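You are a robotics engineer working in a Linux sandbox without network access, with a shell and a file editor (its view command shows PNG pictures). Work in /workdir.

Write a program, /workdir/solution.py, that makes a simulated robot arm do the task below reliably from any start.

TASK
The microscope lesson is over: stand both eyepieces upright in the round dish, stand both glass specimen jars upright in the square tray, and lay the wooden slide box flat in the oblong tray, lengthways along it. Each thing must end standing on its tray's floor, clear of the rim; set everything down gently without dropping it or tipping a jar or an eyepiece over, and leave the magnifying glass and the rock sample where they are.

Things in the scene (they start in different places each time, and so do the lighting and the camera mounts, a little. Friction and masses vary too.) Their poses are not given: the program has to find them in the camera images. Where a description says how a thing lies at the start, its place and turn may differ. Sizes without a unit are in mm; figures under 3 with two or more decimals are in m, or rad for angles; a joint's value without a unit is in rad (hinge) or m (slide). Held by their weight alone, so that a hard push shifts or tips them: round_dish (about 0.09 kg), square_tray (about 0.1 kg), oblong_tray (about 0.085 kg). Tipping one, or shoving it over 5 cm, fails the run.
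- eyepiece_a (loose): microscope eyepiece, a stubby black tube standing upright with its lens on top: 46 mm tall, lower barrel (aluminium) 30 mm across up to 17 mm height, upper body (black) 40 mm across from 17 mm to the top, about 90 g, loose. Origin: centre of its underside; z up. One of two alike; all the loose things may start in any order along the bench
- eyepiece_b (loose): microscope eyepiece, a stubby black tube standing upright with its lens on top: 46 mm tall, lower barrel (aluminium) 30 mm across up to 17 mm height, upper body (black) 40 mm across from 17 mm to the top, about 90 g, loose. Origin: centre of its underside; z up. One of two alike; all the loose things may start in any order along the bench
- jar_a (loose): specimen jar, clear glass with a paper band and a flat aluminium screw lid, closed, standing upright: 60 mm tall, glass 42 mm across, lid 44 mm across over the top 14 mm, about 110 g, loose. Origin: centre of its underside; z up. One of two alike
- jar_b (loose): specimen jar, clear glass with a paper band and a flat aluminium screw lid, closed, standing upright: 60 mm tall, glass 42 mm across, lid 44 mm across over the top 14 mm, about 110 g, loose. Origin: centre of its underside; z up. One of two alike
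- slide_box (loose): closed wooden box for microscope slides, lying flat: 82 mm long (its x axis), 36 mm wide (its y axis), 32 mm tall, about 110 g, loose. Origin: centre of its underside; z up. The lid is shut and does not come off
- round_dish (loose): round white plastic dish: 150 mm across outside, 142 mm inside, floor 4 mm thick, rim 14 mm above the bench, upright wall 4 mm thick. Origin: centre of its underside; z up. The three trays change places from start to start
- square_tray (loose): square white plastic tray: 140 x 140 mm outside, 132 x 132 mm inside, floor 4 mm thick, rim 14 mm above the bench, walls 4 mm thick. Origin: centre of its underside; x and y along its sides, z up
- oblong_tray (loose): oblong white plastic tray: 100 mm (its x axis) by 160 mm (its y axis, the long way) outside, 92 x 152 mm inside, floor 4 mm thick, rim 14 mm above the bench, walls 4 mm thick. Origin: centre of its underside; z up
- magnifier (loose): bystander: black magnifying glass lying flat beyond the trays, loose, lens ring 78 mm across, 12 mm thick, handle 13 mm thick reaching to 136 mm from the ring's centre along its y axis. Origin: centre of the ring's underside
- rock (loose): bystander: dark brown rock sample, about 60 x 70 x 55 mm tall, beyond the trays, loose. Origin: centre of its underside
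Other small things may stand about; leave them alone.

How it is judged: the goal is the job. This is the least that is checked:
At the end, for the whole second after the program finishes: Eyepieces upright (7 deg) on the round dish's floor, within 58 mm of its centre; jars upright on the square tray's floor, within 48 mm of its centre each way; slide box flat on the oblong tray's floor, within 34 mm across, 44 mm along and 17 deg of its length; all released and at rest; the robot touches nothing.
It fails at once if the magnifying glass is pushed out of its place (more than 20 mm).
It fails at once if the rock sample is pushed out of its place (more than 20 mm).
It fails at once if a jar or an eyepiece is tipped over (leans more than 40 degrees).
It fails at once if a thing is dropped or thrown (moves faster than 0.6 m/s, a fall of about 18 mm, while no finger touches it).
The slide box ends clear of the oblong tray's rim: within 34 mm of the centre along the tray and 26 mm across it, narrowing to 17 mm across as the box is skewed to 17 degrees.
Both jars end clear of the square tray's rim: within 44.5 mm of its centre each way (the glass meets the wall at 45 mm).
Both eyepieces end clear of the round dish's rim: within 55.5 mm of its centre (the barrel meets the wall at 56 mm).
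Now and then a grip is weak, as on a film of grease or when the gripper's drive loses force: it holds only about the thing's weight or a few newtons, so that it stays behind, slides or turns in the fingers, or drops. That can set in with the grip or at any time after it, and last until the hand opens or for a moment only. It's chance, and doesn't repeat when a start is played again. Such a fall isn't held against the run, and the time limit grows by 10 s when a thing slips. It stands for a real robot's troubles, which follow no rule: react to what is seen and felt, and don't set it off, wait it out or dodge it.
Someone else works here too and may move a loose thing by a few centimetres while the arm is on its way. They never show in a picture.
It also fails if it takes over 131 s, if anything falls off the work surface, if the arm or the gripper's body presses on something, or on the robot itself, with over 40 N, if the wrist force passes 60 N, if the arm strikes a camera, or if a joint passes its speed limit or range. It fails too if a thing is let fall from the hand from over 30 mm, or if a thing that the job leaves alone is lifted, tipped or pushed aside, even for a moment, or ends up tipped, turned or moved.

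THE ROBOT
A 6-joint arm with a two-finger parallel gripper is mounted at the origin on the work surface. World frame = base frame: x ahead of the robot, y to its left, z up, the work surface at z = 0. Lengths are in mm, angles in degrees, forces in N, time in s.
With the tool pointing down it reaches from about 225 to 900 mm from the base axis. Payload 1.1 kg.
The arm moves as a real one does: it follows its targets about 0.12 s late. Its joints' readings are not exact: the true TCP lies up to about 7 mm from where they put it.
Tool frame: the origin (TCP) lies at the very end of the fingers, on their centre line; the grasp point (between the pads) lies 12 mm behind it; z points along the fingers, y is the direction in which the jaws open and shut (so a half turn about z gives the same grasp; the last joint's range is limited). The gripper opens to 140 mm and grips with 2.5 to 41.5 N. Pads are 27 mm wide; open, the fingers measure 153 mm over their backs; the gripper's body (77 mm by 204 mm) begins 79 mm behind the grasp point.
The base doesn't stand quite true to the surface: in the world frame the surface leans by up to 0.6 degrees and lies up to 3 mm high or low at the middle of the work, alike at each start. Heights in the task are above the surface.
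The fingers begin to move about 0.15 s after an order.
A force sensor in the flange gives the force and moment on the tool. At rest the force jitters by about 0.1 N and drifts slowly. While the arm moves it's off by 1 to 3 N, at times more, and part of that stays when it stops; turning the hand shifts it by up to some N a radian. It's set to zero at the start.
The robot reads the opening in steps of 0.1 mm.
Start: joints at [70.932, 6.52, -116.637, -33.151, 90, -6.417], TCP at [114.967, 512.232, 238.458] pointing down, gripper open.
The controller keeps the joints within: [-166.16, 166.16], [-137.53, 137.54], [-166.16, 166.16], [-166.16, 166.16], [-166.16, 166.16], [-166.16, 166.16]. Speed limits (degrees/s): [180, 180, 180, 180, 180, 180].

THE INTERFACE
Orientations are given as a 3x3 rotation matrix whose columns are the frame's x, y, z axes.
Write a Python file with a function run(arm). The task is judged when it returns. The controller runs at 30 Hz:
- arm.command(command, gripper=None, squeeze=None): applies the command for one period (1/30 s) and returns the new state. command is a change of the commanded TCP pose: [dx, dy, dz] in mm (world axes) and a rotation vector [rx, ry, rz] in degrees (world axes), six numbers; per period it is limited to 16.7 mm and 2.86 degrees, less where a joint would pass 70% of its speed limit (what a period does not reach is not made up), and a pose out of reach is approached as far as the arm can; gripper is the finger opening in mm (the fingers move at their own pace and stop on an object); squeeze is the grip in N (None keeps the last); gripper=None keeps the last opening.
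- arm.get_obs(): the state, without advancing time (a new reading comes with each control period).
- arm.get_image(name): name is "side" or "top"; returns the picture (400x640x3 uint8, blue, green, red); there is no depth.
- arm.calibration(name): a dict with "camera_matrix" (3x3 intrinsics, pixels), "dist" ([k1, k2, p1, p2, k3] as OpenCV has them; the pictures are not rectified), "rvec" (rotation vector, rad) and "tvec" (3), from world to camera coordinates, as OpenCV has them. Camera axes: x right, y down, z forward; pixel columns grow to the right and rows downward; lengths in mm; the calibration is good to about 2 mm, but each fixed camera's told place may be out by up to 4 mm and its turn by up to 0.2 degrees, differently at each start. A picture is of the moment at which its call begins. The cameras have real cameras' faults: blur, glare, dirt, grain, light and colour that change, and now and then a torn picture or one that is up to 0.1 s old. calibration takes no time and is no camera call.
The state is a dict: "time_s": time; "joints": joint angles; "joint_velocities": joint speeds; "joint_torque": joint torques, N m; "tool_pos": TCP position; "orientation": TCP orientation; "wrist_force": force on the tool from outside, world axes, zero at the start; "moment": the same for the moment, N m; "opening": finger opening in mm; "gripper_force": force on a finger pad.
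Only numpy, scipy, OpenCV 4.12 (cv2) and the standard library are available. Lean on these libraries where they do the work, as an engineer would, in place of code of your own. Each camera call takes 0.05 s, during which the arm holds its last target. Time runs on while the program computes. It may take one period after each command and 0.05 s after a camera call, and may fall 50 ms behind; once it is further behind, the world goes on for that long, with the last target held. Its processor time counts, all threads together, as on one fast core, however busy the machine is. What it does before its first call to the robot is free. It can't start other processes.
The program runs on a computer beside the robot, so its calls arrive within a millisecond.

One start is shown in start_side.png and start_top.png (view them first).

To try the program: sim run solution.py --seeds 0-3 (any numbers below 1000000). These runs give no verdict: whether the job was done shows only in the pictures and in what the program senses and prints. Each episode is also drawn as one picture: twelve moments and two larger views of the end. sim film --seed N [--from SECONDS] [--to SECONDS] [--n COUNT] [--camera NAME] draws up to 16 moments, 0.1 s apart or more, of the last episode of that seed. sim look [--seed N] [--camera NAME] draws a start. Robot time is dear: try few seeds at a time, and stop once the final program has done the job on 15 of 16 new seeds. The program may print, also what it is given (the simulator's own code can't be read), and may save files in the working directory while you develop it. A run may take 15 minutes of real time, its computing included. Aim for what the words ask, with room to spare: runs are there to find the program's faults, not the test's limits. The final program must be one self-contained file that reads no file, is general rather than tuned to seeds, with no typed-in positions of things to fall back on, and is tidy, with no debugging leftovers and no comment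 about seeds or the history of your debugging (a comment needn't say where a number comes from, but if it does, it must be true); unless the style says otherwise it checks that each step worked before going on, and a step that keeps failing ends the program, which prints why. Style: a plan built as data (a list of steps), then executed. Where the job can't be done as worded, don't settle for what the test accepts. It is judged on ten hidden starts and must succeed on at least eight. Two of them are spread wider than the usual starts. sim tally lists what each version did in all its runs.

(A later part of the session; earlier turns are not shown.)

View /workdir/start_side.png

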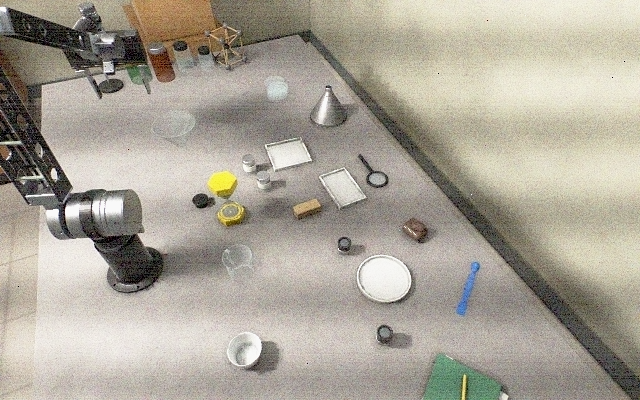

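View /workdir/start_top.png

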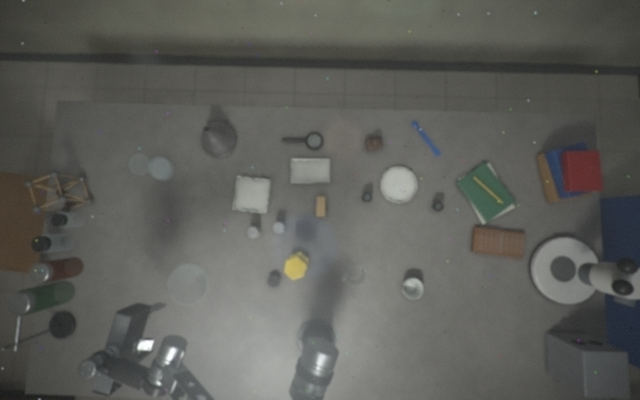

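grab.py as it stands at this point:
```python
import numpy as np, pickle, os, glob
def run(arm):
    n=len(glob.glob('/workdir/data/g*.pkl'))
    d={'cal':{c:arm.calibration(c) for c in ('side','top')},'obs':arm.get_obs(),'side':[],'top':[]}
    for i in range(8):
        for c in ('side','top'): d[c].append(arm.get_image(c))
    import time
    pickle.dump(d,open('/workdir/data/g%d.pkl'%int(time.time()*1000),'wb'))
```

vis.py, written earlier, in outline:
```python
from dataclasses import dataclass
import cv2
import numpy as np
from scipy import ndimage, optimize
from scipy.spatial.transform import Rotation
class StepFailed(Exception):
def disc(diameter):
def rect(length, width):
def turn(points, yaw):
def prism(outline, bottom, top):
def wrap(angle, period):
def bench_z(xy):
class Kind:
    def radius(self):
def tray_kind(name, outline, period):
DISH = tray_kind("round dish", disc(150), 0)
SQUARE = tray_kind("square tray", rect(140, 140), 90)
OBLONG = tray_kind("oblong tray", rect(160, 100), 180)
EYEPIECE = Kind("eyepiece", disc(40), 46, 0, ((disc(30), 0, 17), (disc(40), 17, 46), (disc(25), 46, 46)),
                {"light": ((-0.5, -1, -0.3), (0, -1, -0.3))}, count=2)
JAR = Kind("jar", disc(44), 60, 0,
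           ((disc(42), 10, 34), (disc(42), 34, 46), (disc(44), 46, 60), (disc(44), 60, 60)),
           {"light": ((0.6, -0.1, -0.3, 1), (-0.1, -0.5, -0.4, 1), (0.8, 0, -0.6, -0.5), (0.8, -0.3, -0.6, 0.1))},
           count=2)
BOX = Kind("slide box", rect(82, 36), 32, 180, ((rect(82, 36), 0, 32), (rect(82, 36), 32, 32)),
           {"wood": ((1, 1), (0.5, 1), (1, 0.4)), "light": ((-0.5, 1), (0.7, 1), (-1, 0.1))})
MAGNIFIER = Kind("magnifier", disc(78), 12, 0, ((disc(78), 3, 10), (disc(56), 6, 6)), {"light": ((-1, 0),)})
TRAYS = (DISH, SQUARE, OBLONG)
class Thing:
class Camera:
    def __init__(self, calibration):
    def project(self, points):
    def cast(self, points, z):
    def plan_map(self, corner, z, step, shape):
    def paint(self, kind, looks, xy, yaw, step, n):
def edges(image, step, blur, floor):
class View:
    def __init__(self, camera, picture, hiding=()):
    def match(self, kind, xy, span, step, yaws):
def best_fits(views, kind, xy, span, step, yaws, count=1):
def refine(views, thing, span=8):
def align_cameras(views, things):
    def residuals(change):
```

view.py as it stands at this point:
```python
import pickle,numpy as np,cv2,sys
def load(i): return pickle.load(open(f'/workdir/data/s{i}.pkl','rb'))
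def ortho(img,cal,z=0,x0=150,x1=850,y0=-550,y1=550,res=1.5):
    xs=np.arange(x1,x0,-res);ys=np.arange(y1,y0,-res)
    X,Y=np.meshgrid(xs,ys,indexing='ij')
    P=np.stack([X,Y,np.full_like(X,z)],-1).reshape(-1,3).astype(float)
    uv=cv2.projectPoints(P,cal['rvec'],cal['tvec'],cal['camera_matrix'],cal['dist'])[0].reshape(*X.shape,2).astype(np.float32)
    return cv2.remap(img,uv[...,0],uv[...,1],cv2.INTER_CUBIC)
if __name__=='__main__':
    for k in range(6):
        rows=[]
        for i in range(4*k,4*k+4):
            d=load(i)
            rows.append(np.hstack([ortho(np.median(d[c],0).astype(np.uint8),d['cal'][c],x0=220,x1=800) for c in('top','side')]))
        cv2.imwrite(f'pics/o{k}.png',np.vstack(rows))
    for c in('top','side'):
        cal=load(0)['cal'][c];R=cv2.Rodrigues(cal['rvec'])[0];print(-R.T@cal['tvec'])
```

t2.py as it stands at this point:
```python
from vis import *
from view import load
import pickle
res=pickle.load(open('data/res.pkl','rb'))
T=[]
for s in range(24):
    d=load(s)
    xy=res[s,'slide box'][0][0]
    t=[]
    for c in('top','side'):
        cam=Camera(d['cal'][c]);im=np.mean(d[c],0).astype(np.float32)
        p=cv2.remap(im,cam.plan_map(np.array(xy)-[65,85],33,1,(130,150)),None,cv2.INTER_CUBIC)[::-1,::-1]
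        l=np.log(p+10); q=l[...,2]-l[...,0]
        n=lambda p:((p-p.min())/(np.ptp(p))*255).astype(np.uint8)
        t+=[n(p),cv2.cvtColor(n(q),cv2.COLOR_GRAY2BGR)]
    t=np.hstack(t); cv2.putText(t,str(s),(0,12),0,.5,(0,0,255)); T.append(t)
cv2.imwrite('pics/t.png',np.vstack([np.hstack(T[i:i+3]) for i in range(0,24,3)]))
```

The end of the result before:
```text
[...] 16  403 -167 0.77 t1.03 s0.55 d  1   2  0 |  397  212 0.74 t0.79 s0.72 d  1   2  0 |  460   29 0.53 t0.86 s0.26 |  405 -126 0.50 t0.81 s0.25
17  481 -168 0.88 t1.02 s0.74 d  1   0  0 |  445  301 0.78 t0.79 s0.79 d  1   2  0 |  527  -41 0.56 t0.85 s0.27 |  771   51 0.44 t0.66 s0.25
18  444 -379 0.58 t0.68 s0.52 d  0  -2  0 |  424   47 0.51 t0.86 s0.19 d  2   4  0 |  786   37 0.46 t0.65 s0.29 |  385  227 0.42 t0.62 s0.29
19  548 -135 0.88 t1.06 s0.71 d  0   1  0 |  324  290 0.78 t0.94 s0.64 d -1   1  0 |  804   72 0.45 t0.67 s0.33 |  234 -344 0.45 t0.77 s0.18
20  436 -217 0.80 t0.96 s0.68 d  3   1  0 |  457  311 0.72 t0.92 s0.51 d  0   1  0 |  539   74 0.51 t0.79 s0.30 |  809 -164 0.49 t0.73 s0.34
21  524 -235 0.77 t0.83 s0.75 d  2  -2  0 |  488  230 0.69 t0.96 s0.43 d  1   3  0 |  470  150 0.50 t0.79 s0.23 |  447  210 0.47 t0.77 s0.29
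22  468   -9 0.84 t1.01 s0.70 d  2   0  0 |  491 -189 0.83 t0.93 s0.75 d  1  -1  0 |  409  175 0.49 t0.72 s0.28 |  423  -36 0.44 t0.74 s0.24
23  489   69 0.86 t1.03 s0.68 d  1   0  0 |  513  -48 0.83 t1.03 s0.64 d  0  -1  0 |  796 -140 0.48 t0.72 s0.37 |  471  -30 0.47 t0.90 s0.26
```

```bash
cd /workdir; sim run grab.py --seeds 24-63 >/dev/null; cd data; i=24; for f in $(ls g*.pkl | sort); do mv $f s$i.pkl; i=$((i+1)); done; ls | wc -l; cd ..
cat > t3.py <<'E'
from vis import *
import vis
from view import load
import time,pickle,sys,glob
from multiprocessing import Pool
N=len(glob.glob('data/s*.pkl'))
def one(s):
    d=load(s)
    V=[View(Camera(d['cal'][c]),np.mean(d[c],0)) for c in('top','side')]
    tr=[candidates(V,k,(600,1200),6)[0] for k in TRAYS]
    tr=[refine(V,x,10) for x in tr]
    align_cameras(V,tr)
    out=[];taken=[]
    for k,tile,step in ((BOX,(600,300),5),(EYEPIECE,(150,150),3),(JAR,(150,150),3)):
        c=[x for x in candidates(V,k,tile,step) if 260<x.xy[0]<680 and all(np.linalg.norm(x.xy-t.xy)>38 for t in taken)]
        c=[refine(V,x,5) for x in c[:10 if k.count>1 else 2]]
        c.sort(key=lambda t:-t.score)
        o=[]
        for x in c:
            if all(np.linalg.norm(x.xy-y[0].xy)>30 for y in o): o.append((x,[refine([v],x,3).score for v in V]))
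        taken+=[x[0] for x in o[:k.count]]
        out.append([(x.xy,x.score,*f,x.yaw) for x,f in o])
    return [(t.xy,t.yaw,t.score) for t in tr],out
R=Pool(4).map(one,range(N))
pickle.dump(R,open('data/res3.pkl','wb'))
for s,(tr,o) in enumerate(R):
    g=lambda l,i:l[i][1] if len(l)>i else 0
    print(s,'tr %.2f box %.2f/%.2f eye %.2f/%.2f'%(min(t[2] for t in tr),g(o[0],0),g(o[0],1),g(o[1],1),g(o[1],2)),' | '.join('%4d %4d %.2f t%.2f s%.2f'%(*x[0],*x[1:4]) for x in o[2][:4]))
E
OMP_NUM_THREADS=1 OPENBLAS_NUM_THREADS=1 python3 t3.py
```

```text
66
0 tr 0.64 box 0.94/0.00 eye 0.84/0.37  425   28 0.76 t1.05 s0.49 |  484  437 0.60 t0.80 s0.46 |  458   -4 0.45 t0.76 s0.24 |  518  401 0.44 t0.60 s0.28
1 tr 0.69 box 0.91/0.16 eye 0.72/0.41  354 -313 0.85 t1.00 s0.72 |  460  431 0.78 t0.83 s0.78 |  286    2 0.44 t0.52 s0.37 |  343  -45 0.41 t0.62 s0.20
2 tr 0.82 box 0.93/0.43 eye 0.79/0.48  454 -102 0.85 t0.95 s0.76 |  427 -232 0.84 t0.96 s0.73 |  441 -144 0.49 t0.73 s0.29 |  413 -272 0.45 t0.64 s0.30
3 tr 0.56 box 0.96/0.44 eye 0.75/0.41  498 -125 0.84 t0.99 s0.71 |  411  191 0.80 t0.94 s0.69 |  373  147 0.45 t0.64 s0.31 |  465 -157 0.40 t0.73 s0.10
4 tr 0.86 box 0.87/0.43 eye 0.75/0.41  405 -285 0.79 t0.94 s0.71 |  472 -238 0.78 t0.97 s0.65 |  606   21 0.36 t0.55 s0.22 |  558   26 0.34 t0.46 s0.25
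5 tr 0.83 box 0.82/0.40 eye 0.74/0.43  482  234 0.81 t0.96 s0.66 |  520 -420 0.76 t0.96 s0.61 |  492  185 0.40 t0.70 s0.16 |  279    8 0.37 t0.48 s0.28
6 tr 0.76 box 0.93/0.43 eye 0.73/0.42  438 -104 0.74 t1.02 s0.49 |  468  208 0.62 t0.90 s0.44 |  483 -108 0.51 t0.87 s0.20 |  602   83 0.37 t0.55 s0.20
7 tr 0.70 box 0.91/0.00 eye 0.80/0.36  477  -77 0.83 t1.03 s0.65 |  472   72 0.81 t1.04 s0.60 |  430  -90 0.51 t0.83 s0.24 |  427   55 0.48 t0.83 s0.23
8 tr 0.78 box 0.91/0.00 eye 0.77/0.36  411  152 0.89 t0.99 s0.79 |  544 -153 0.84 t0.99 s0.70 |  572 -116 0.46 t0.77 s0.17 |  445  184 0.39 t0.59 s0.21
9 tr 0.63 box 0.91/0.16 eye 0.73/0.39  449 -240 0.81 t0.98 s0.66 |  341  285 0.59 t0.62 s0.77 |  316  -31 0.43 t0.62 s0.29 |  597 -141 0.35 t0.49 s0.23
10 tr 0.81 box 0.94/0.00 eye 0.76/0.37  452  -54 0.88 t1.04 s0.74 |  510 -351 0.81 t0.94 s0.74 |  507  143 0.35 t0.49 s0.23 |  508 -150 0.34 t0.38 s0.30
11 tr 0.65 box 0.76/0.37 eye 0.59/0.36  417 -102 0.76 t0.87 s0.67 |  392  185 0.62 t0.72 s0.51 |  457  -83 0.38 t0.67 s0.18 |  375   88 0.32 t0.24 s0.43
12 tr 0.75 box 0.85/0.00 eye 0.67/0.40  531 -132 0.87 t1.03 s0.74 |  389  479 0.69 t0.95 s0.54 |  518  -83 0.53 t0.77 s0.35 |  294   69 0.39 t0.46 s0.35
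13 tr 0.71 box 0.95/0.41 eye 0.78/0.45  551 -151 0.88 t1.02 s0.75 |  357  239 0.76 t0.92 s0.63 |  357  193 0.38 t0.67 s0.19 |  367  312 0.36 t0.52 s0.26
14 tr 0.47 box 0.78/0.00 eye 0.75/0.38  402  173 0.69 t0.79 s0.63 |  367 -422 0.48 t0.26 s0.73 |  328 -398 0.40 t0.62 s0.20 |  394  128 0.38 t0.35 s0.41
15 tr 0.78 box 0.89/0.39 eye 0.76/0.35  484  -95 0.86 t1.04 s0.69 |  390  204 0.83 t1.00 s0.71 |  364  233 0.39 t0.59 s0.25 |  384  160 0.36 t0.27 s0.52
16 tr 0.84 box 0.94/0.38 eye 0.76/0.38  403 -167 0.77 t1.03 s0.55 |  397  212 0.74 t0.79 s0.72 |  405 -126 0.50 t0.81 s0.19 |  533  366 0.35 t0.26 s0.49
17 tr 0.65 box 0.86/0.23 eye 0.79/0.41  481 -168 0.88 t1.02 s0.74 |  445  301 0.78 t0.79 s0.79 |  497 -208 0.38 t0.74 s0.11 |  462  253 0.37 t0.68 s0.12
18 tr 0.79 box 0.88/0.34 eye 0.75/0.39  444 -379 0.58 t0.68 s0.52 |  456  430 0.39 t0.47 s0.33 |  418  447 0.37 t0.21 s0.58 |  488 -383 0.37 t0.62 s0.22
19 tr 0.81 box 0.86/0.37 eye 0.73/0.33  548 -135 0.88 t1.06 s0.71 |  324  290 0.78 t0.94 s0.64 |  548  -92 0.36 t0.79 s0.03 |  292   66 0.35 t0.42 s0.33
20 tr 0.86 box 0.90/0.42 eye 0.74/0.37  436 -217 0.80 t0.96 s0.68 |  457  312 0.71 t0.92 s0.51 |  465 -184 0.41 t0.77 s0.10 |  384  190 0.37 t0.53 s0.25
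21 tr 0.61 box 0.88/0.45 eye 0.77/0.38  524 -235 0.77 t0.83 s0.75 |  488  230 0.69 t0.96 s0.43 |  447  210 0.47 t0.77 s0.29 |  535  142 0.33 t0.47 s0.21
22 tr 0.79 box 0.95/0.46 eye 0.74/0.32  468   -9 0.84 t1.01 s0.70 |  491 -189 0.83 t0.93 s0.75 |  423  -36 0.44 t0.72 s0.24 |  413  286 0.37 t0.28 s0.52
23 tr 0.68 box 0.87/0.44 eye 0.73/0.41  489   69 0.86 t1.03 s0.68 |  513  -48 0.83 t1.03 s0.64 |  471  -30 0.47 t0.90 s0.16 |  451   82 0.42 t0.85 s0.09
24 tr 0.68 box 0.86/0.42 eye 0.62/0.52  496  -81 0.87 t1.01 s0.77 |  371 -462 0.86 t0.88 s0.85 |  482 -122 0.49 t0.69 s0.42 |  360 -501 0.40 t0.49 s0.35
25 tr 0.48 box 0.90/0.47 eye 0.76/0.35  431   96 0.85 t1.02 s0.70 |  500   29 0.85 t1.02 s0.68 |  385   92 0.40 t0.65 s0.30 |  506  -89 0.39 t0.66 s0.22
26 tr 0.78 box 0.91/0.00 eye 0.74/0.37  536 -201 0.81 t0.99 s0.67 |  385  282 0.58 t0.85 s0.35 |  423  267 0.39 t0.55 s0.27 |  264 -136 0.36 t0.54 s0.18
27 tr 0.76 box 0.88/0.45 eye 0.77/0.41  454   97 0.82 t1.03 s0.63 |  375 -280 0.81 t0.88 s0.76 |  338 -251 0.41 t0.68 s0.16 |  296   70 0.36 t0.44 s0.32
28 tr 0.77 box 0.81/0.23 eye 0.79/0.40  430  -18 0.87 t1.03 s0.71 |  352 -250 0.82 t1.00 s0.65 |  416  -59 0.40 t0.51 s0.41 |  531  166 0.38 t0.42 s0.43
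29 tr 0.87 box 0.87/0.00 eye 0.78/0.41  413 -276 0.86 t0.94 s0.78 |  387 -175 0.85 t1.02 s0.71 |  377 -130 0.44 t0.85 s0.10 |  288   64 0.36 t0.42 s0.29
30 tr 0.72 box 0.84/0.26 eye 0.70/0.38  437  -63 0.88 t1.03 s0.74 |  379 -425 0.73 t0.77 s0.71 |  400  -32 0.45 t0.73 s0.20 |  295   71 0.36 t0.46 s0.32
31 tr 0.53 box 0.84/0.00 eye 0.71/0.36  391  356 0.77 t0.86 s0.69 |  476 -215 0.74 t0.96 s0.52 |  383  301 0.38 t0.20 s0.60 |  391  139 0.37 t0.59 s0.15
32 tr 0.72 box 0.91/0.42 eye 0.82/0.39  440   48 0.75 t1.04 s0.47 |  526 -109 0.74 t1.03 s0.46 |  468   22 0.46 t0.79 s0.17 |  552 -134 0.41 t0.71 s0.23
33 tr 0.73 box 0.85/0.41 eye 0.69/0.49  521  101 0.91 t1.06 s0.76 |  504 -468 0.84 t0.88 s0.79 |  516   57 0.47 t0.76 s0.22 |  622  -57 0.37 t0.52 s0.28
34 tr 0.85 box 0.88/0.41 eye 0.74/0.41  400 -148 0.86 t1.00 s0.73 |  439 -333 0.83 t0.90 s0.76 |  368 -114 0.43 t0.78 s0.16 |  407 -297 0.43 t0.62 s0.24
35 tr 0.68 box 0.80/0.00 eye 0.70/0.42  380 -215 0.85 t0.97 s0.74 |  484 -325 0.79 t0.86 s0.73 |  498  262 0.42 t0.55 s0.28 |  418 -208 0.40 t0.71 s0.19
36 tr 0.79 box 0.91/0.45 eye 0.76/0.38  412  144 0.84 t1.03 s0.68 |  393 -218 0.82 t0.92 s0.71 |  366  147 0.38 t0.74 s0.09 |  474  -54 0.37 t0.53 s0.24
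37 tr 0.74 box 0.92/0.00 eye 0.78/0.40  455 -225 0.86 t0.97 s0.76 |  422  103 0.85 t1.03 s0.68 |  426   60 0.47 t0.86 s0.23 |  527  -32 0.39 t0.43 s0.46
38 tr 0.76 box 0.91/0.26 eye 0.73/0.33  396  461 0.75 t0.96 s0.71 |  422 -274 0.74 t0.80 s0.67 |  358  482 0.39 t0.51 s0.30 |  388 -243 0.37 t0.59 s0.16
39 tr 0.81 box 0.92/0.41 eye 0.68/0.36  551  440 0.81 t0.95 s0.69 |  415  242 0.73 t0.98 s0.51 |  459   89 0.38 t0.55 s0.21 |  383  268 0.37 t0.55 s0.19
40 tr 0.70 box 0.92/0.00 eye 0.74/0.35  382 -253 0.85 t0.95 s0.75 |  387  213 0.79 t0.95 s0.64 |  339 -247 0.36 t0.62 s0.18 |  295   71 0.35 t0.42 s0.31
41 tr 0.54 box 0.88/0.24 eye 0.78/0.42  432  176 0.91 t1.03 s0.82 |  463 -314 0.87 t0.98 s0.76 |  441  128 0.41 t0.73 s0.12 |  465   67 0.38 t0.35 s0.44
42 tr 0.43 box 0.90/0.21 eye 0.79/0.43  448 -370 0.78 t0.89 s0.67 |  484  307 0.69 t0.89 s0.49 |  570  175 0.36 t0.49 s0.26 |  577  258 0.34 t0.44 s0.29
43 tr 0.49 box 0.88/0.00 eye 0.72/0.35  428   14 0.82 t0.98 s0.66 |  371 -256 0.80 t0.88 s0.74 |  387   30 0.43 t0.76 s0.17 |  627   81 0.35 t0.44 s0.26
44 tr 0.63 box 0.89/0.00 eye 0.78/0.39  540 -455 0.86 t0.93 s0.80 |  466   52 0.85 t1.04 s0.66 |  409   18 0.46 t0.66 s0.29 |  487  145 0.38 t0.52 s0.26
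45 tr 0.68 box 0.80/0.42 eye 0.78/0.49  360  328 0.80 t0.87 s0.79 |  416 -378 0.77 t0.74 s0.81 |  550 -106 0.44 t0.49 s0.51 |  397 -419 0.40 t0.57 s0.26
46 tr 0.82 box 0.87/0.38 eye 0.72/0.38  518  -74 0.70 t1.03 s0.40 |  358 -317 0.67 t0.77 s0.59 |  402 -328 0.39 t0.61 s0.22 |  556  -93 0.36 t0.54 s0.22
47 tr 0.62 box 0.97/0.46 eye 0.77/0.35  445  152 0.83 t0.99 s0.67 |  520 -327 0.80 t0.93 s0.67 |  408  120 0.42 t0.71 s0.14 |  605  -32 0.37 t0.50 s0.25
48 tr 0.74 box 0.85/0.22 eye 0.77/0.49  499 -235 0.83 t0.96 s0.72 |  407  340 0.79 t0.85 s0.80 |  396  282 0.47 t0.55 s0.41 |  379  167 0.45 t0.46 s0.48
49 tr 0.46 box 0.91/0.47 eye 0.70/0.40  359 -253 0.84 t0.94 s0.73 |  344  423 0.44 t0.69 s0.29 |  285   35 0.41 t0.48 s0.36 |  499 -156 0.39 t0.42 s0.47
50 tr 0.87 box 0.83/0.00 eye 0.80/0.40  439  -17 0.81 t1.03 s0.65 |  329  299 0.68 t0.93 s0.54 |  452   23 0.55 t0.85 s0.31 |  441 -132 0.44 t0.75 s0.15
51 tr 0.62 box 0.89/0.49 eye 0.80/0.45  508 -451 0.77 t0.95 s0.67 |  403  266 0.76 t0.90 s0.63 |  307    6 0.37 t0.46 s0.30 |  346  -26 0.37 t0.49 s0.28
52 tr 0.79 box 0.88/0.42 eye 0.79/0.37  468  338 0.79 t0.78 s0.82 |  458  -37 0.77 t0.99 s0.58 |  467    8 0.52 t0.85 s0.20 |  426 -189 0.41 t0.66 s0.17
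53 tr 0.84 box 0.91/0.00 eye 0.70/0.41  533  151 0.89 t1.04 s0.75 |  443 -339 0.75 t0.77 s0.74 |  519  108 0.38 t0.27 s0.55 |  428 -292 0.37 t0.61 s0.21
54 tr 0.78 box 0.95/0.43 eye 0.77/0.42  355 -359 0.66 t0.73 s0.69 |  506  288 0.59 t0.87 s0.39 |  542  265 0.41 t0.59 s0.34 |  536  232 0.40 t0.55 s0.30
55 tr 0.79 box 0.95/0.45 eye 0.73/0.39  505 -347 0.76 t0.95 s0.60 |  454  479 0.58 t0.79 s0.42 |  507    5 0.42 t0.74 s0.15 |  560   81 0.39 t0.71 s0.21
56 tr 0.84 box 0.88/0.00 eye 0.85/0.40  504  -20 0.76 t0.99 s0.57 |  472  233 0.64 t0.85 s0.49 |  533  -52 0.52 t0.86 s0.30 |  507  201 0.49 t0.72 s0.31
57 tr 0.77 box 0.90/0.48 eye 0.74/0.42  474   41 0.80 t1.02 s0.58 |  424  230 0.75 t0.95 s0.56 |  504    0 0.45 t0.77 s0.22 |  389  -41 0.42 t0.65 s0.19
58 tr 0.81 box 0.79/0.00 eye 0.76/0.34  399 -281 0.77 t0.96 s0.60 |  457  120 0.74 t1.03 s0.48 |  496  105 0.47 t0.58 s0.40 |  298   68 0.37 t0.50 s0.34
59 tr 0.75 box 0.90/0.00 eye 0.71/0.35  447 -240 0.80 t0.91 s0.70 |  430  410 0.56 t0.78 s0.41 |  453   89 0.42 t0.72 s0.20 |  386  375 0.39 t0.48 s0.29
60 tr 0.74 box 0.94/0.43 eye 0.82/0.34  550  275 0.77 t0.93 s0.67 |  462  296 0.75 t0.95 s0.66 |  558  309 0.38 t0.54 s0.32 |  468  330 0.36 t0.51 s0.24
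61 tr 0.39 box 0.92/0.00 eye 0.72/0.38  507  128 0.71 t1.00 s0.46 |  524  314 0.63 t0.67 s0.64 |  546  116 0.42 t0.62 s0.26 |  563  298 0.42 t0.53 s0.31
62 tr 0.41 box 0.81/0.00 eye 0.76/0.37  361 -228 0.75 t0.83 s0.67 |  471  485 0.59 t0.68 s0.54 |  317 -236 0.38 t0.65 s0.14 |  421   -9 0.36 t0.50 s0.24
63 tr 0.50 box 0.89/0.30 eye 0.74/0.39  548 -401 0.78 t0.87 s0.75 |  501  418 0.51 t0.79 s0.28 |  405   37 0.45 t0.76 s0.14 |  269 -140 0.41 t0.74 s0.12
```

```bash
cd /workdir; cat > t2.py <<'E'
from vis import *
from view import load
L=[(14,367,-422),(18,418,447),(18,444,-379),(49,344,423),(63,501,418),(59,430,410),(55,454,479),(54,506,288),(26,385,282),(62,471,485),(0,484,437),(46,518,-74),(56,472,233),(38,396,461),(39,551,440)]
T=[]
for s,*xy in L:
    d=load(s);xy=np.array(xy,float)
    t=[]
    n=lambda p:((p-p.min())/(np.ptp(p))*255).astype(np.uint8)
    for c in('top','side'):
        cam=Camera(d['cal'][c]);im=np.mean(d[c],0).astype(np.float32)
        p=cv2.remap(im,cam.plan_map(xy-[50,110],61,.5,(200,300)),None,cv2.INTER_CUBIC)[::-1,::-1]
        t+=[n(p)]
    t=np.hstack(t); cv2.putText(t,str(s),(0,12),0,.5,(0,0,255)); T.append(t)
for k in range(3):
    t=[n(Camera(d['cal'][c]).paint(JAR,JAR.looks['light'],np.array([450,430.]),0,.5,220)[k+1][120:320,:300][::-1,::-1]) for c in('top','side')]
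    T.append(cv2.cvtColor(np.hstack(t),cv2.COLOR_GRAY2BGR))
cv2.imwrite('pics/t.png',np.vstack([np.hstack(T[i:i+3]) for i in range(0,18,3)]))
E
python3 t2.py
```

View /workdir/pics/t.png

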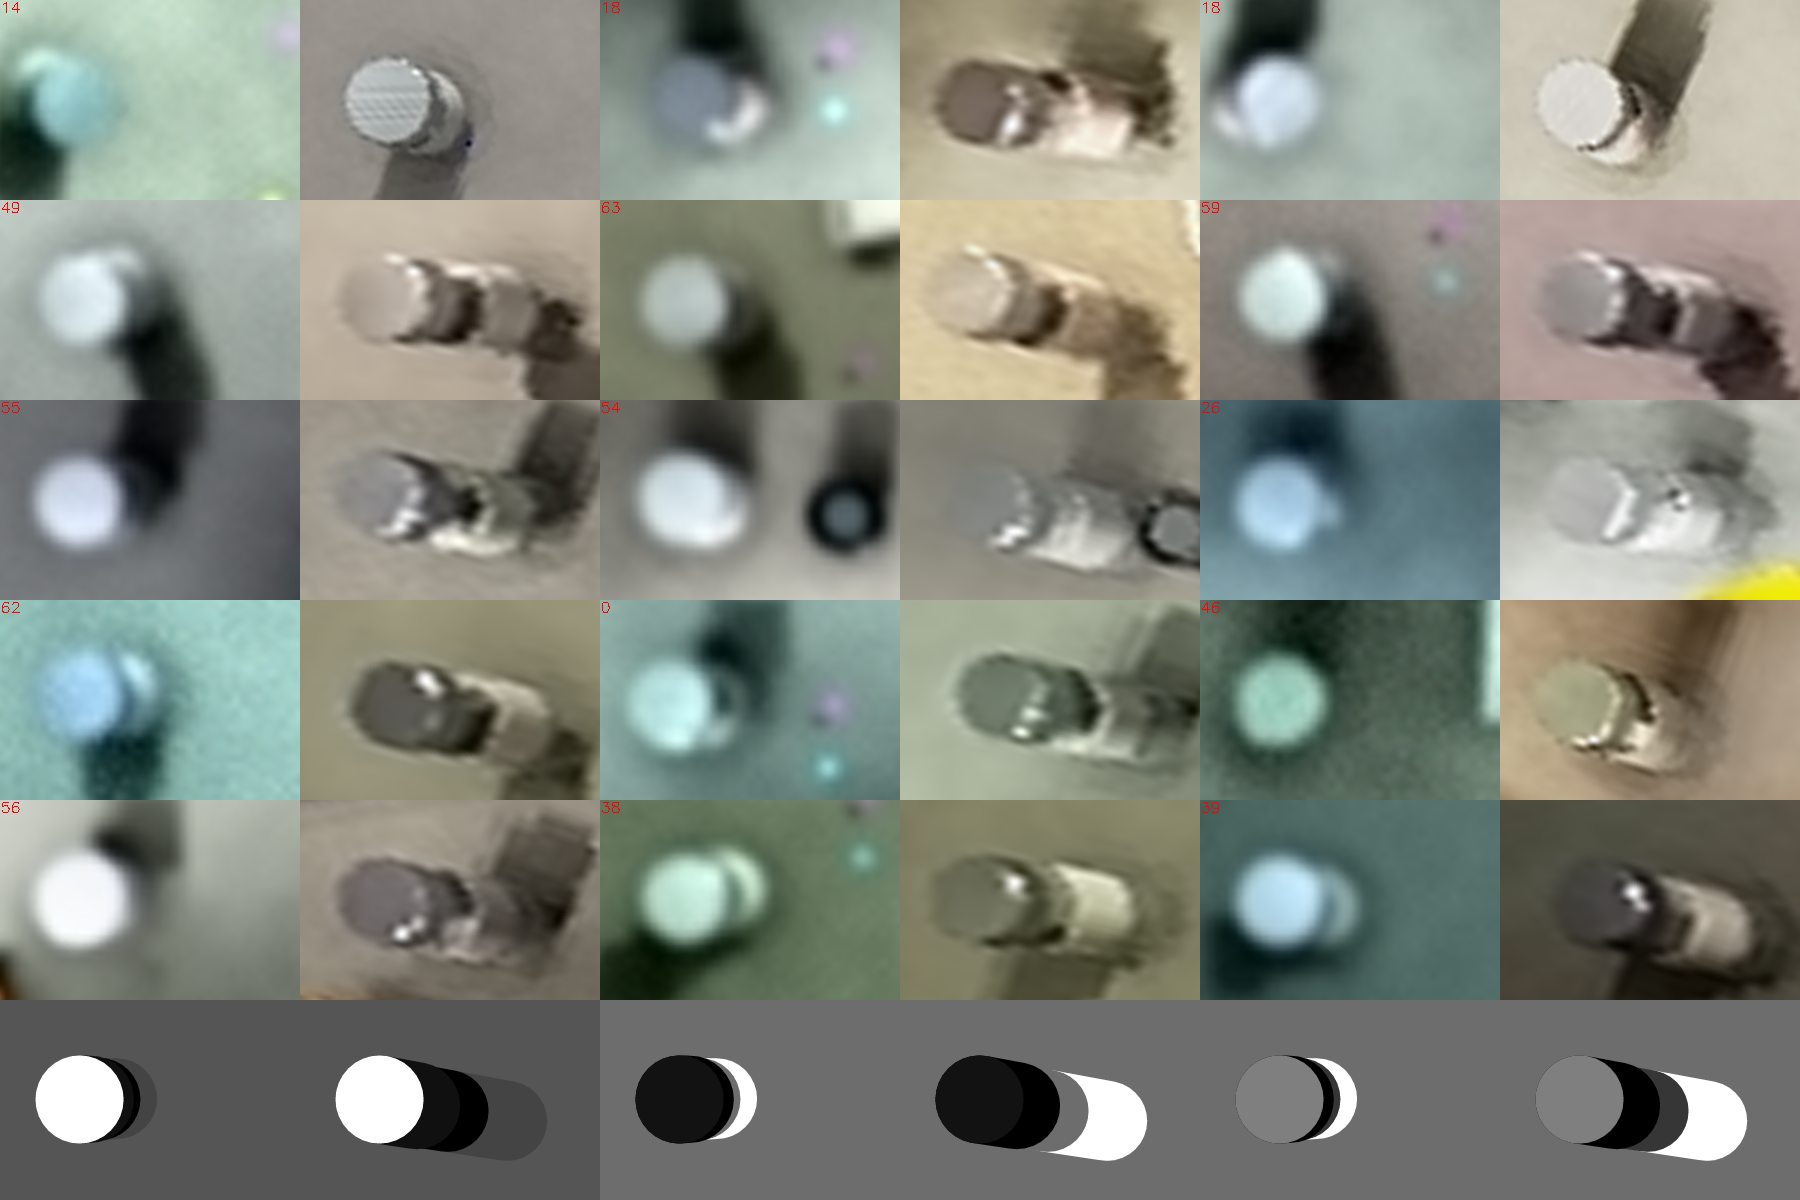

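```bash
cd /workdir; cat > opt.py <<'E'
from vis import *
from view import load
import pickle,dataclasses
from multiprocessing import Pool
R=pickle.load(open('data/res3.pkl','rb'))
step=2.;H=3
def prep(s):
    d=load(s);V=[View(Camera(d['cal'][c]),np.mean(d[c],0)) for c in('top','side')]
    tr=[Thing(k,t[0],t[1]) for k,t in zip(TRAYS,R[s][0])]
    align_cameras(V,tr)
    c=[x[0] for x in R[s][1][2]]
    if s==18: c[1],c[2]=c[2],c[1]
    out=[]
    for i,xy in enumerate(c[:4]):
        e=[]
        for v in V:
            slant=np.linalg.norm(xy-v.camera.centre[:2])/v.camera.centre[2];n=int((30+slant*50)/step);half=np.array([n+1,n+1])
            g=v.camera.plan_map(xy-half*step,60+bench_z(xy),step,2*half+1)
            e.append((v.camera,n,edges(cv2.remap(v.layers['light'],g,None,cv2.INTER_CUBIC,borderMode=1),step,1.5,FLOOR)))
        out.append((i<2,xy,e))
    return out
D=sum(Pool(4).map(prep,range(64)),[])
def kind(p):
    return dataclasses.replace(JAR,solids=((disc(42),p[0]*20,p[1]*20),(disc(42*p[3]),p[2]*20,46),(disc(44),46,60),(disc(44*p[4]),60,60)),looks={'light':p[5:].reshape(-1,4)})
def ev(p,full=False):
    k=kind(p);S=[]
    for pos,xy,e in D:
        t=0;tt=[]
        for w,(cam,n,f) in zip((.4,.6),e):
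            M=[edges(q,step,2.5,.03) for q in cam.paint(k,k.looks['light'],xy,0,step,n)]
            z=np.array([np.linalg.norm(m) for m in M]);sc=1/(np.maximum(z,.5*z[0])*z[0])
            a=np.max([c*cv2.matchTemplate(f,m,cv2.TM_CCORR) for c,m in zip(sc,M)],0);t=t+w*a;tt.append(a.max())
        S.append((pos,t.max(),*tt))
    S=np.array(S);P=S[S[:,0]==1];Nn=S[S[:,0]==0]
    lo=lambda a,n:np.sort(a)[:n].mean()
    if full: print(np.sort(P[:,1])[:8].round(2),np.sort(Nn[:,1])[-5:].round(2),np.sort(P[:,3])[:8].round(2),np.sort(Nn[:,3])[-5:].round(2),P[:,1:].mean(0))
    return (lo(P[:,1],12)+lo(P[:,3],20)+P[:,1].mean())/3/(-lo(-Nn[:,1],30))**.7
p=np.r_[.6,1.75,2.0,1,1,0.6,-0.1,-0.3,1, -0.1,-0.5,-0.4,1, 0.8,0,-0.6,-0.5, 0.8,-0.3,-0.6,0.1, -.2,-.8,-.6,-.1]
ev(p,True)
pool=Pool(4);rng=np.random.default_rng(0);sig=np.r_[.1,.1,.15,.03,.02,np.full(20,.15)]
for it in range(22):
    Z=rng.normal(size=(12,len(p)))*sig*(1-it/35);Z=np.r_[Z,-Z];f=np.array(pool.map(ev,p+Z));p=p+Z[np.argsort(-f)[:6]].T@np.array([.3,.22,.17,.13,.1,.08])
print(p[:5]*[20,20,20,42,44],p[5:].reshape(-1,4).round(2));ev(p,True)
E
time OMP_NUM_THREADS=1 OPENBLAS_NUM_THREADS=1 python3 opt.py
```

```text
[0.46 0.56 0.58 0.6  0.61 0.61 0.62 0.62] [0.53 0.53 0.59 0.64 0.67] [0.42 0.42 0.47 0.48 0.49 0.49 0.49 0.52] [0.5  0.52 0.55 0.63 0.64] [0.792841  0.9457416 0.701178 ]
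[17.77442148 35.92290091 39.42335426 39.80540782 42.65109433] [[ 0.06 -0.01  0.04  0.71]
 [ 0.32 -0.7  -0.54  1.17]
 [ 0.98  0.33 -0.72  0.18]
 [ 0.87 -0.63 -0.73 -0.01]
 [ 0.42 -0.86 -0.61  0.01]]
[0.45 0.73 0.74 0.8  0.81 0.81 0.81 0.81] [0.52 0.53 0.54 0.57 0.58] [0.56 0.63 0.68 0.7  0.7  0.71 0.72 0.72] [0.59 0.62 0.64 0.65 0.78] [0.9861855  1.0460594  0.96046025]

real	5m59.111s
user	21m52.956s
sys	0m1.128s
```

```bash
cd /workdir; cat > geo.py <<'E'
from vis import *
import pickle
log,shots,cal=pickle.load(open('data/probe.pkl','rb'))
J=np.radians([l['joints'] for l in log]);P=np.array([l['tool_pos'] for l in log])
r=P[:,0]*np.cos(J[:,0])+P[:,1]*np.sin(J[:,0]);lat=-P[:,0]*np.sin(J[:,0])+P[:,1]*np.cos(J[:,0])
a,b=J[:,1],J[:,1]-J[:,2];o=np.ones(len(a))
A=np.r_[np.c_[o,0*o,np.sin(a),np.sin(b),np.cos(a),np.cos(b)],np.c_[0*o,o,np.cos(a),np.cos(b),-np.sin(a),-np.sin(b)]]
x=np.linalg.lstsq(A,np.r_[r,P[:,2]],rcond=None);print(x[0].round(1),x[1],lat.mean(),lat.std())
cams={c:Camera(cal[c]) for c in cal}
def box(u0,u1,v0,v1): return np.array([[u0,v0],[u1,v0],[u1,v1],[u0,v1]],float)
def solids(p,yaw,op):
    xy,z=p[:2],p[2]
    hand=[(box(-14,14,op/2,op/2+9),0,91),(box(-14,14,-op/2-9,-op/2),0,91),(box(-22,22,-102,102),91,185),(box(-70,-22,-18,18),85,140),(disc(50),185,275)]
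    S=[prism(turn(o,yaw)+xy,z+b,z+t) for o,b,t in hand]
    R=np.linalg.norm(xy);j1=np.degrees(np.arctan2(xy[1],xy[0])-np.arcsin(59/R))
    for o,b,t in [(box(-170,0,-25,25),215,270),(box(-205,-135,-135,25),205,275)]:
        S.append(prism(turn(o,j1)+xy,z+b,z+t))
    return S
for c in cams:
  T=[]
  for o,im in shots:
    p=o['tool_pos'];R=o['orientation'];u=np.round(cams[c].project(p+[-50,0,130])[0]);k=3
    crop=cv2.resize(cv2.getRectSubPix(im[c],(180,160),tuple(u)),None,fx=k,fy=k,interpolation=cv2.INTER_CUBIC)
    for s in solids(p,np.degrees(np.arctan2(R[1,0],R[0,0])),o['opening']):
        q=(cams[c].project(s)-u+[90,80])*k-.5
        cv2.polylines(crop,[cv2.convexHull(np.int32(q.round()))],True,(0,0,255))
    T.append(crop)
  cv2.imwrite(f'pics/p_{c}.png',np.vstack([np.hstack(T[i:i+3]) for i in(0,3,6)]))
E
python3 geo.py
```

View /workdir/pics/p_side.png

View /workdir/pics/p_top.png

```text
[1.535e+02 1.300e+01 4.365e+02 3.805e+02 3.000e-01 0.000e+00] [525.28388713] 58.68166285783661 0.019186489687813963
```

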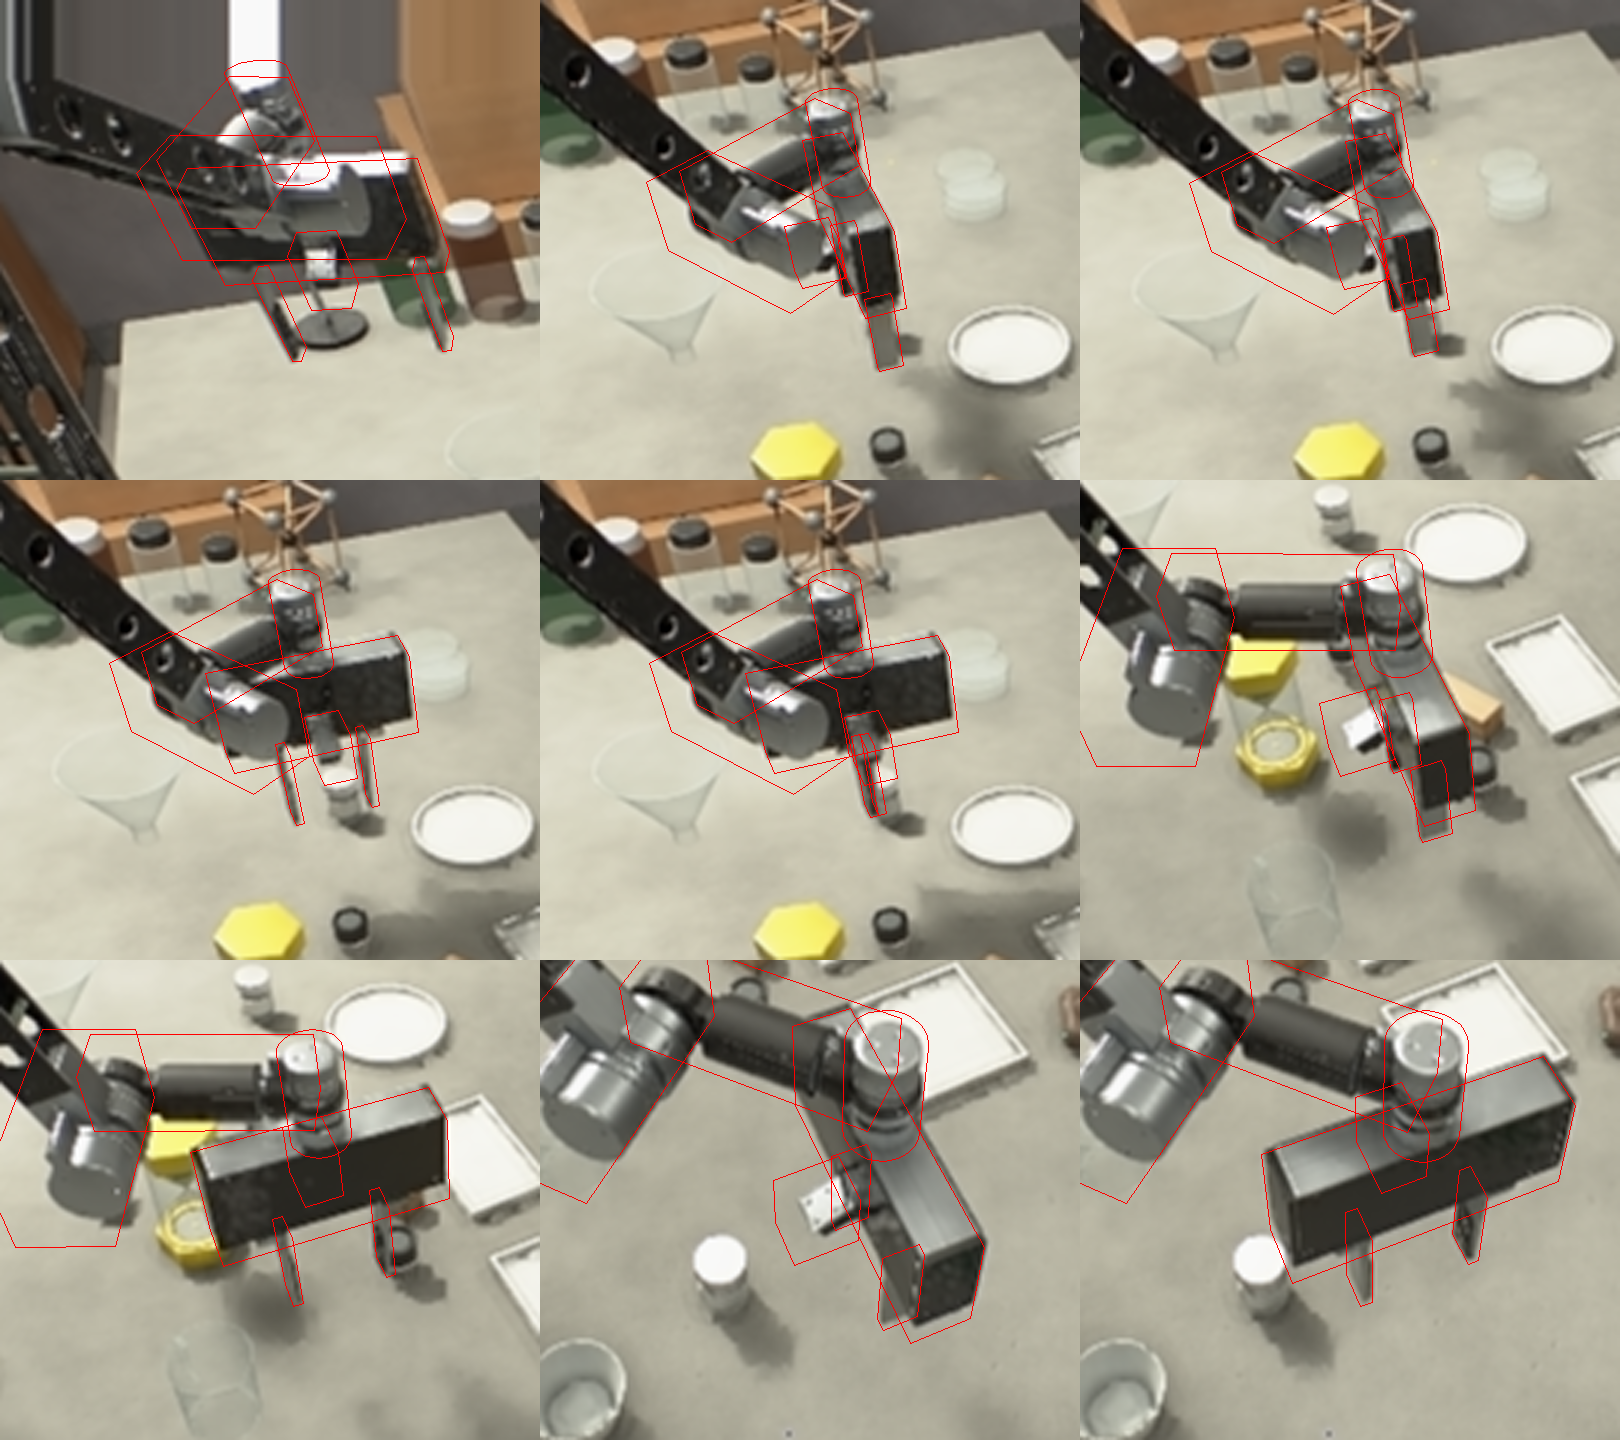

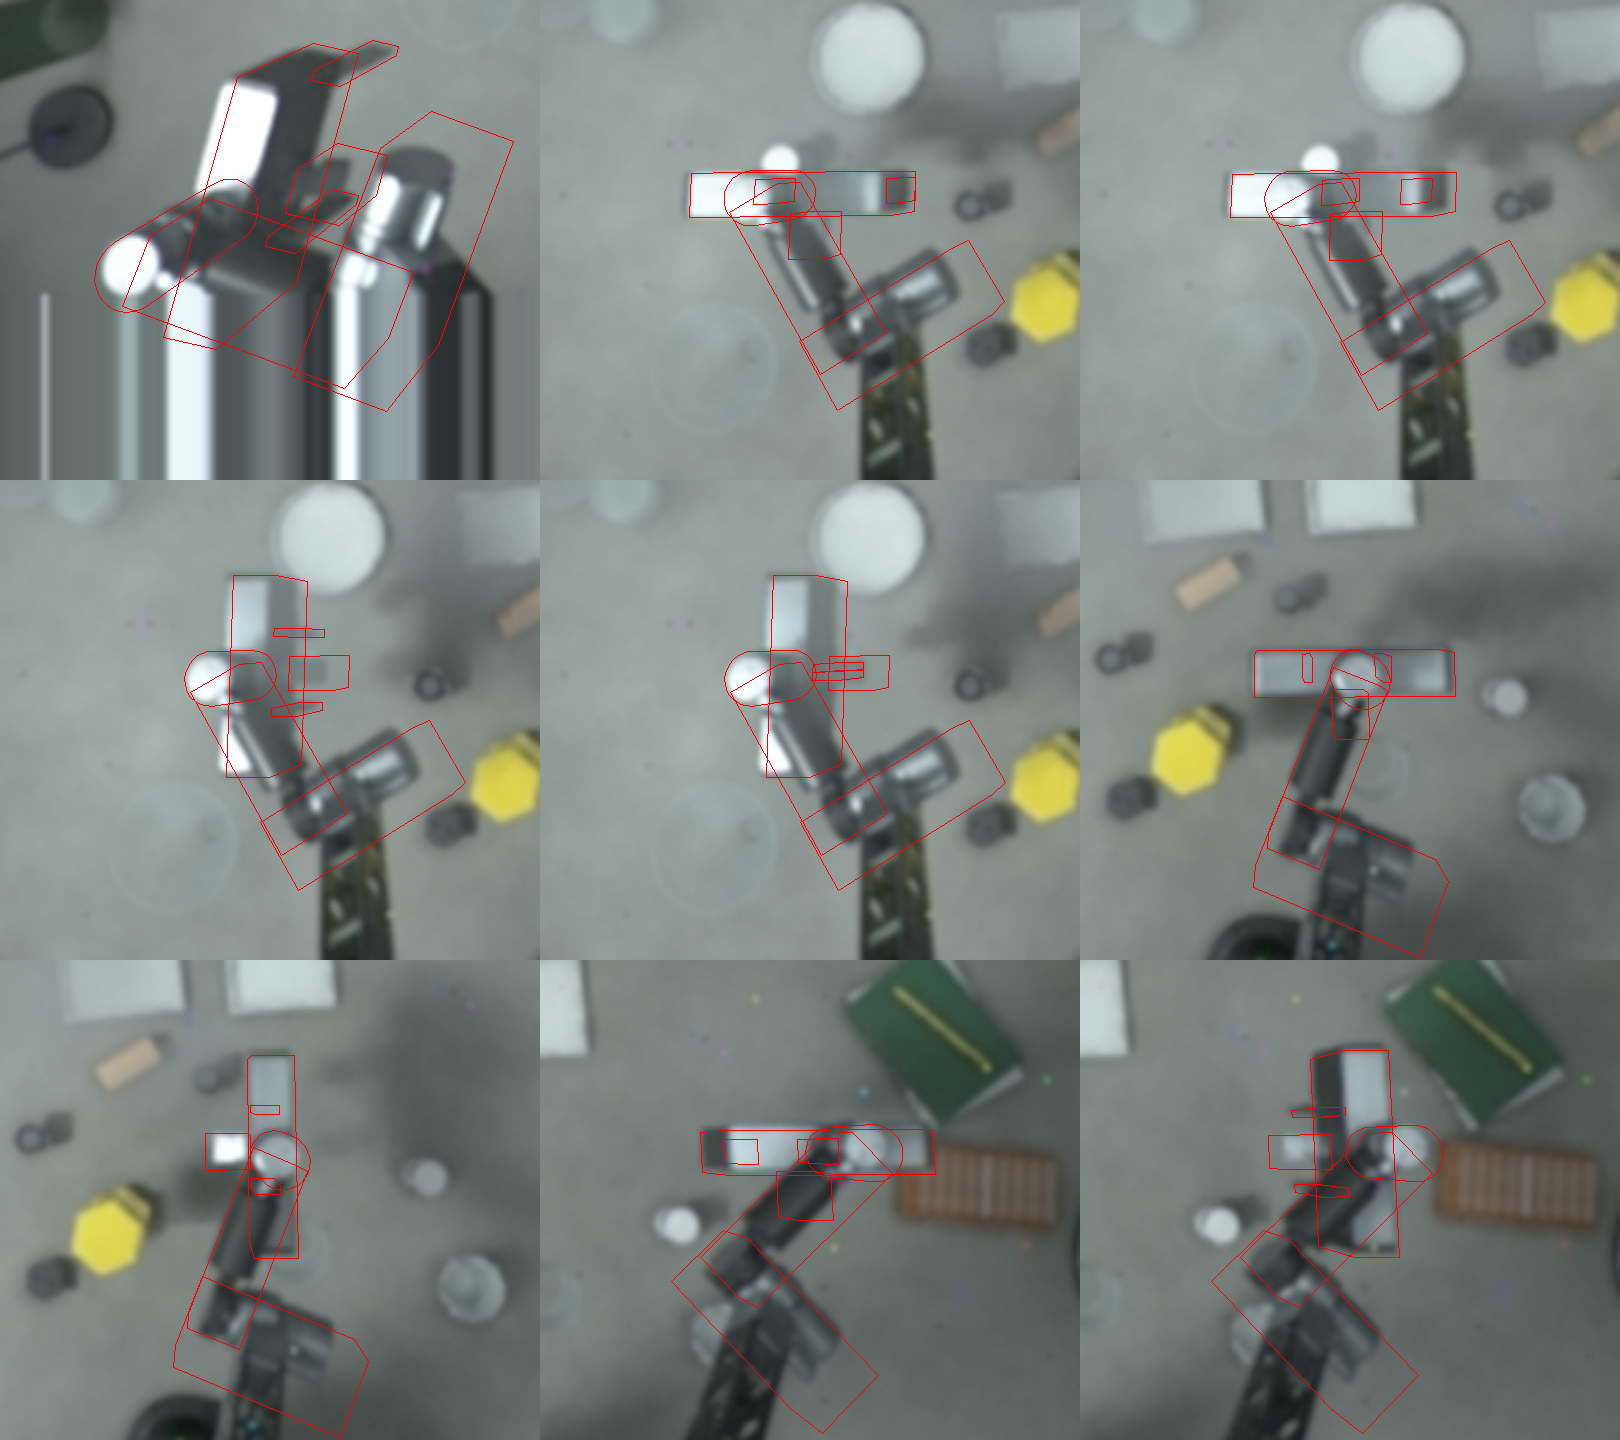

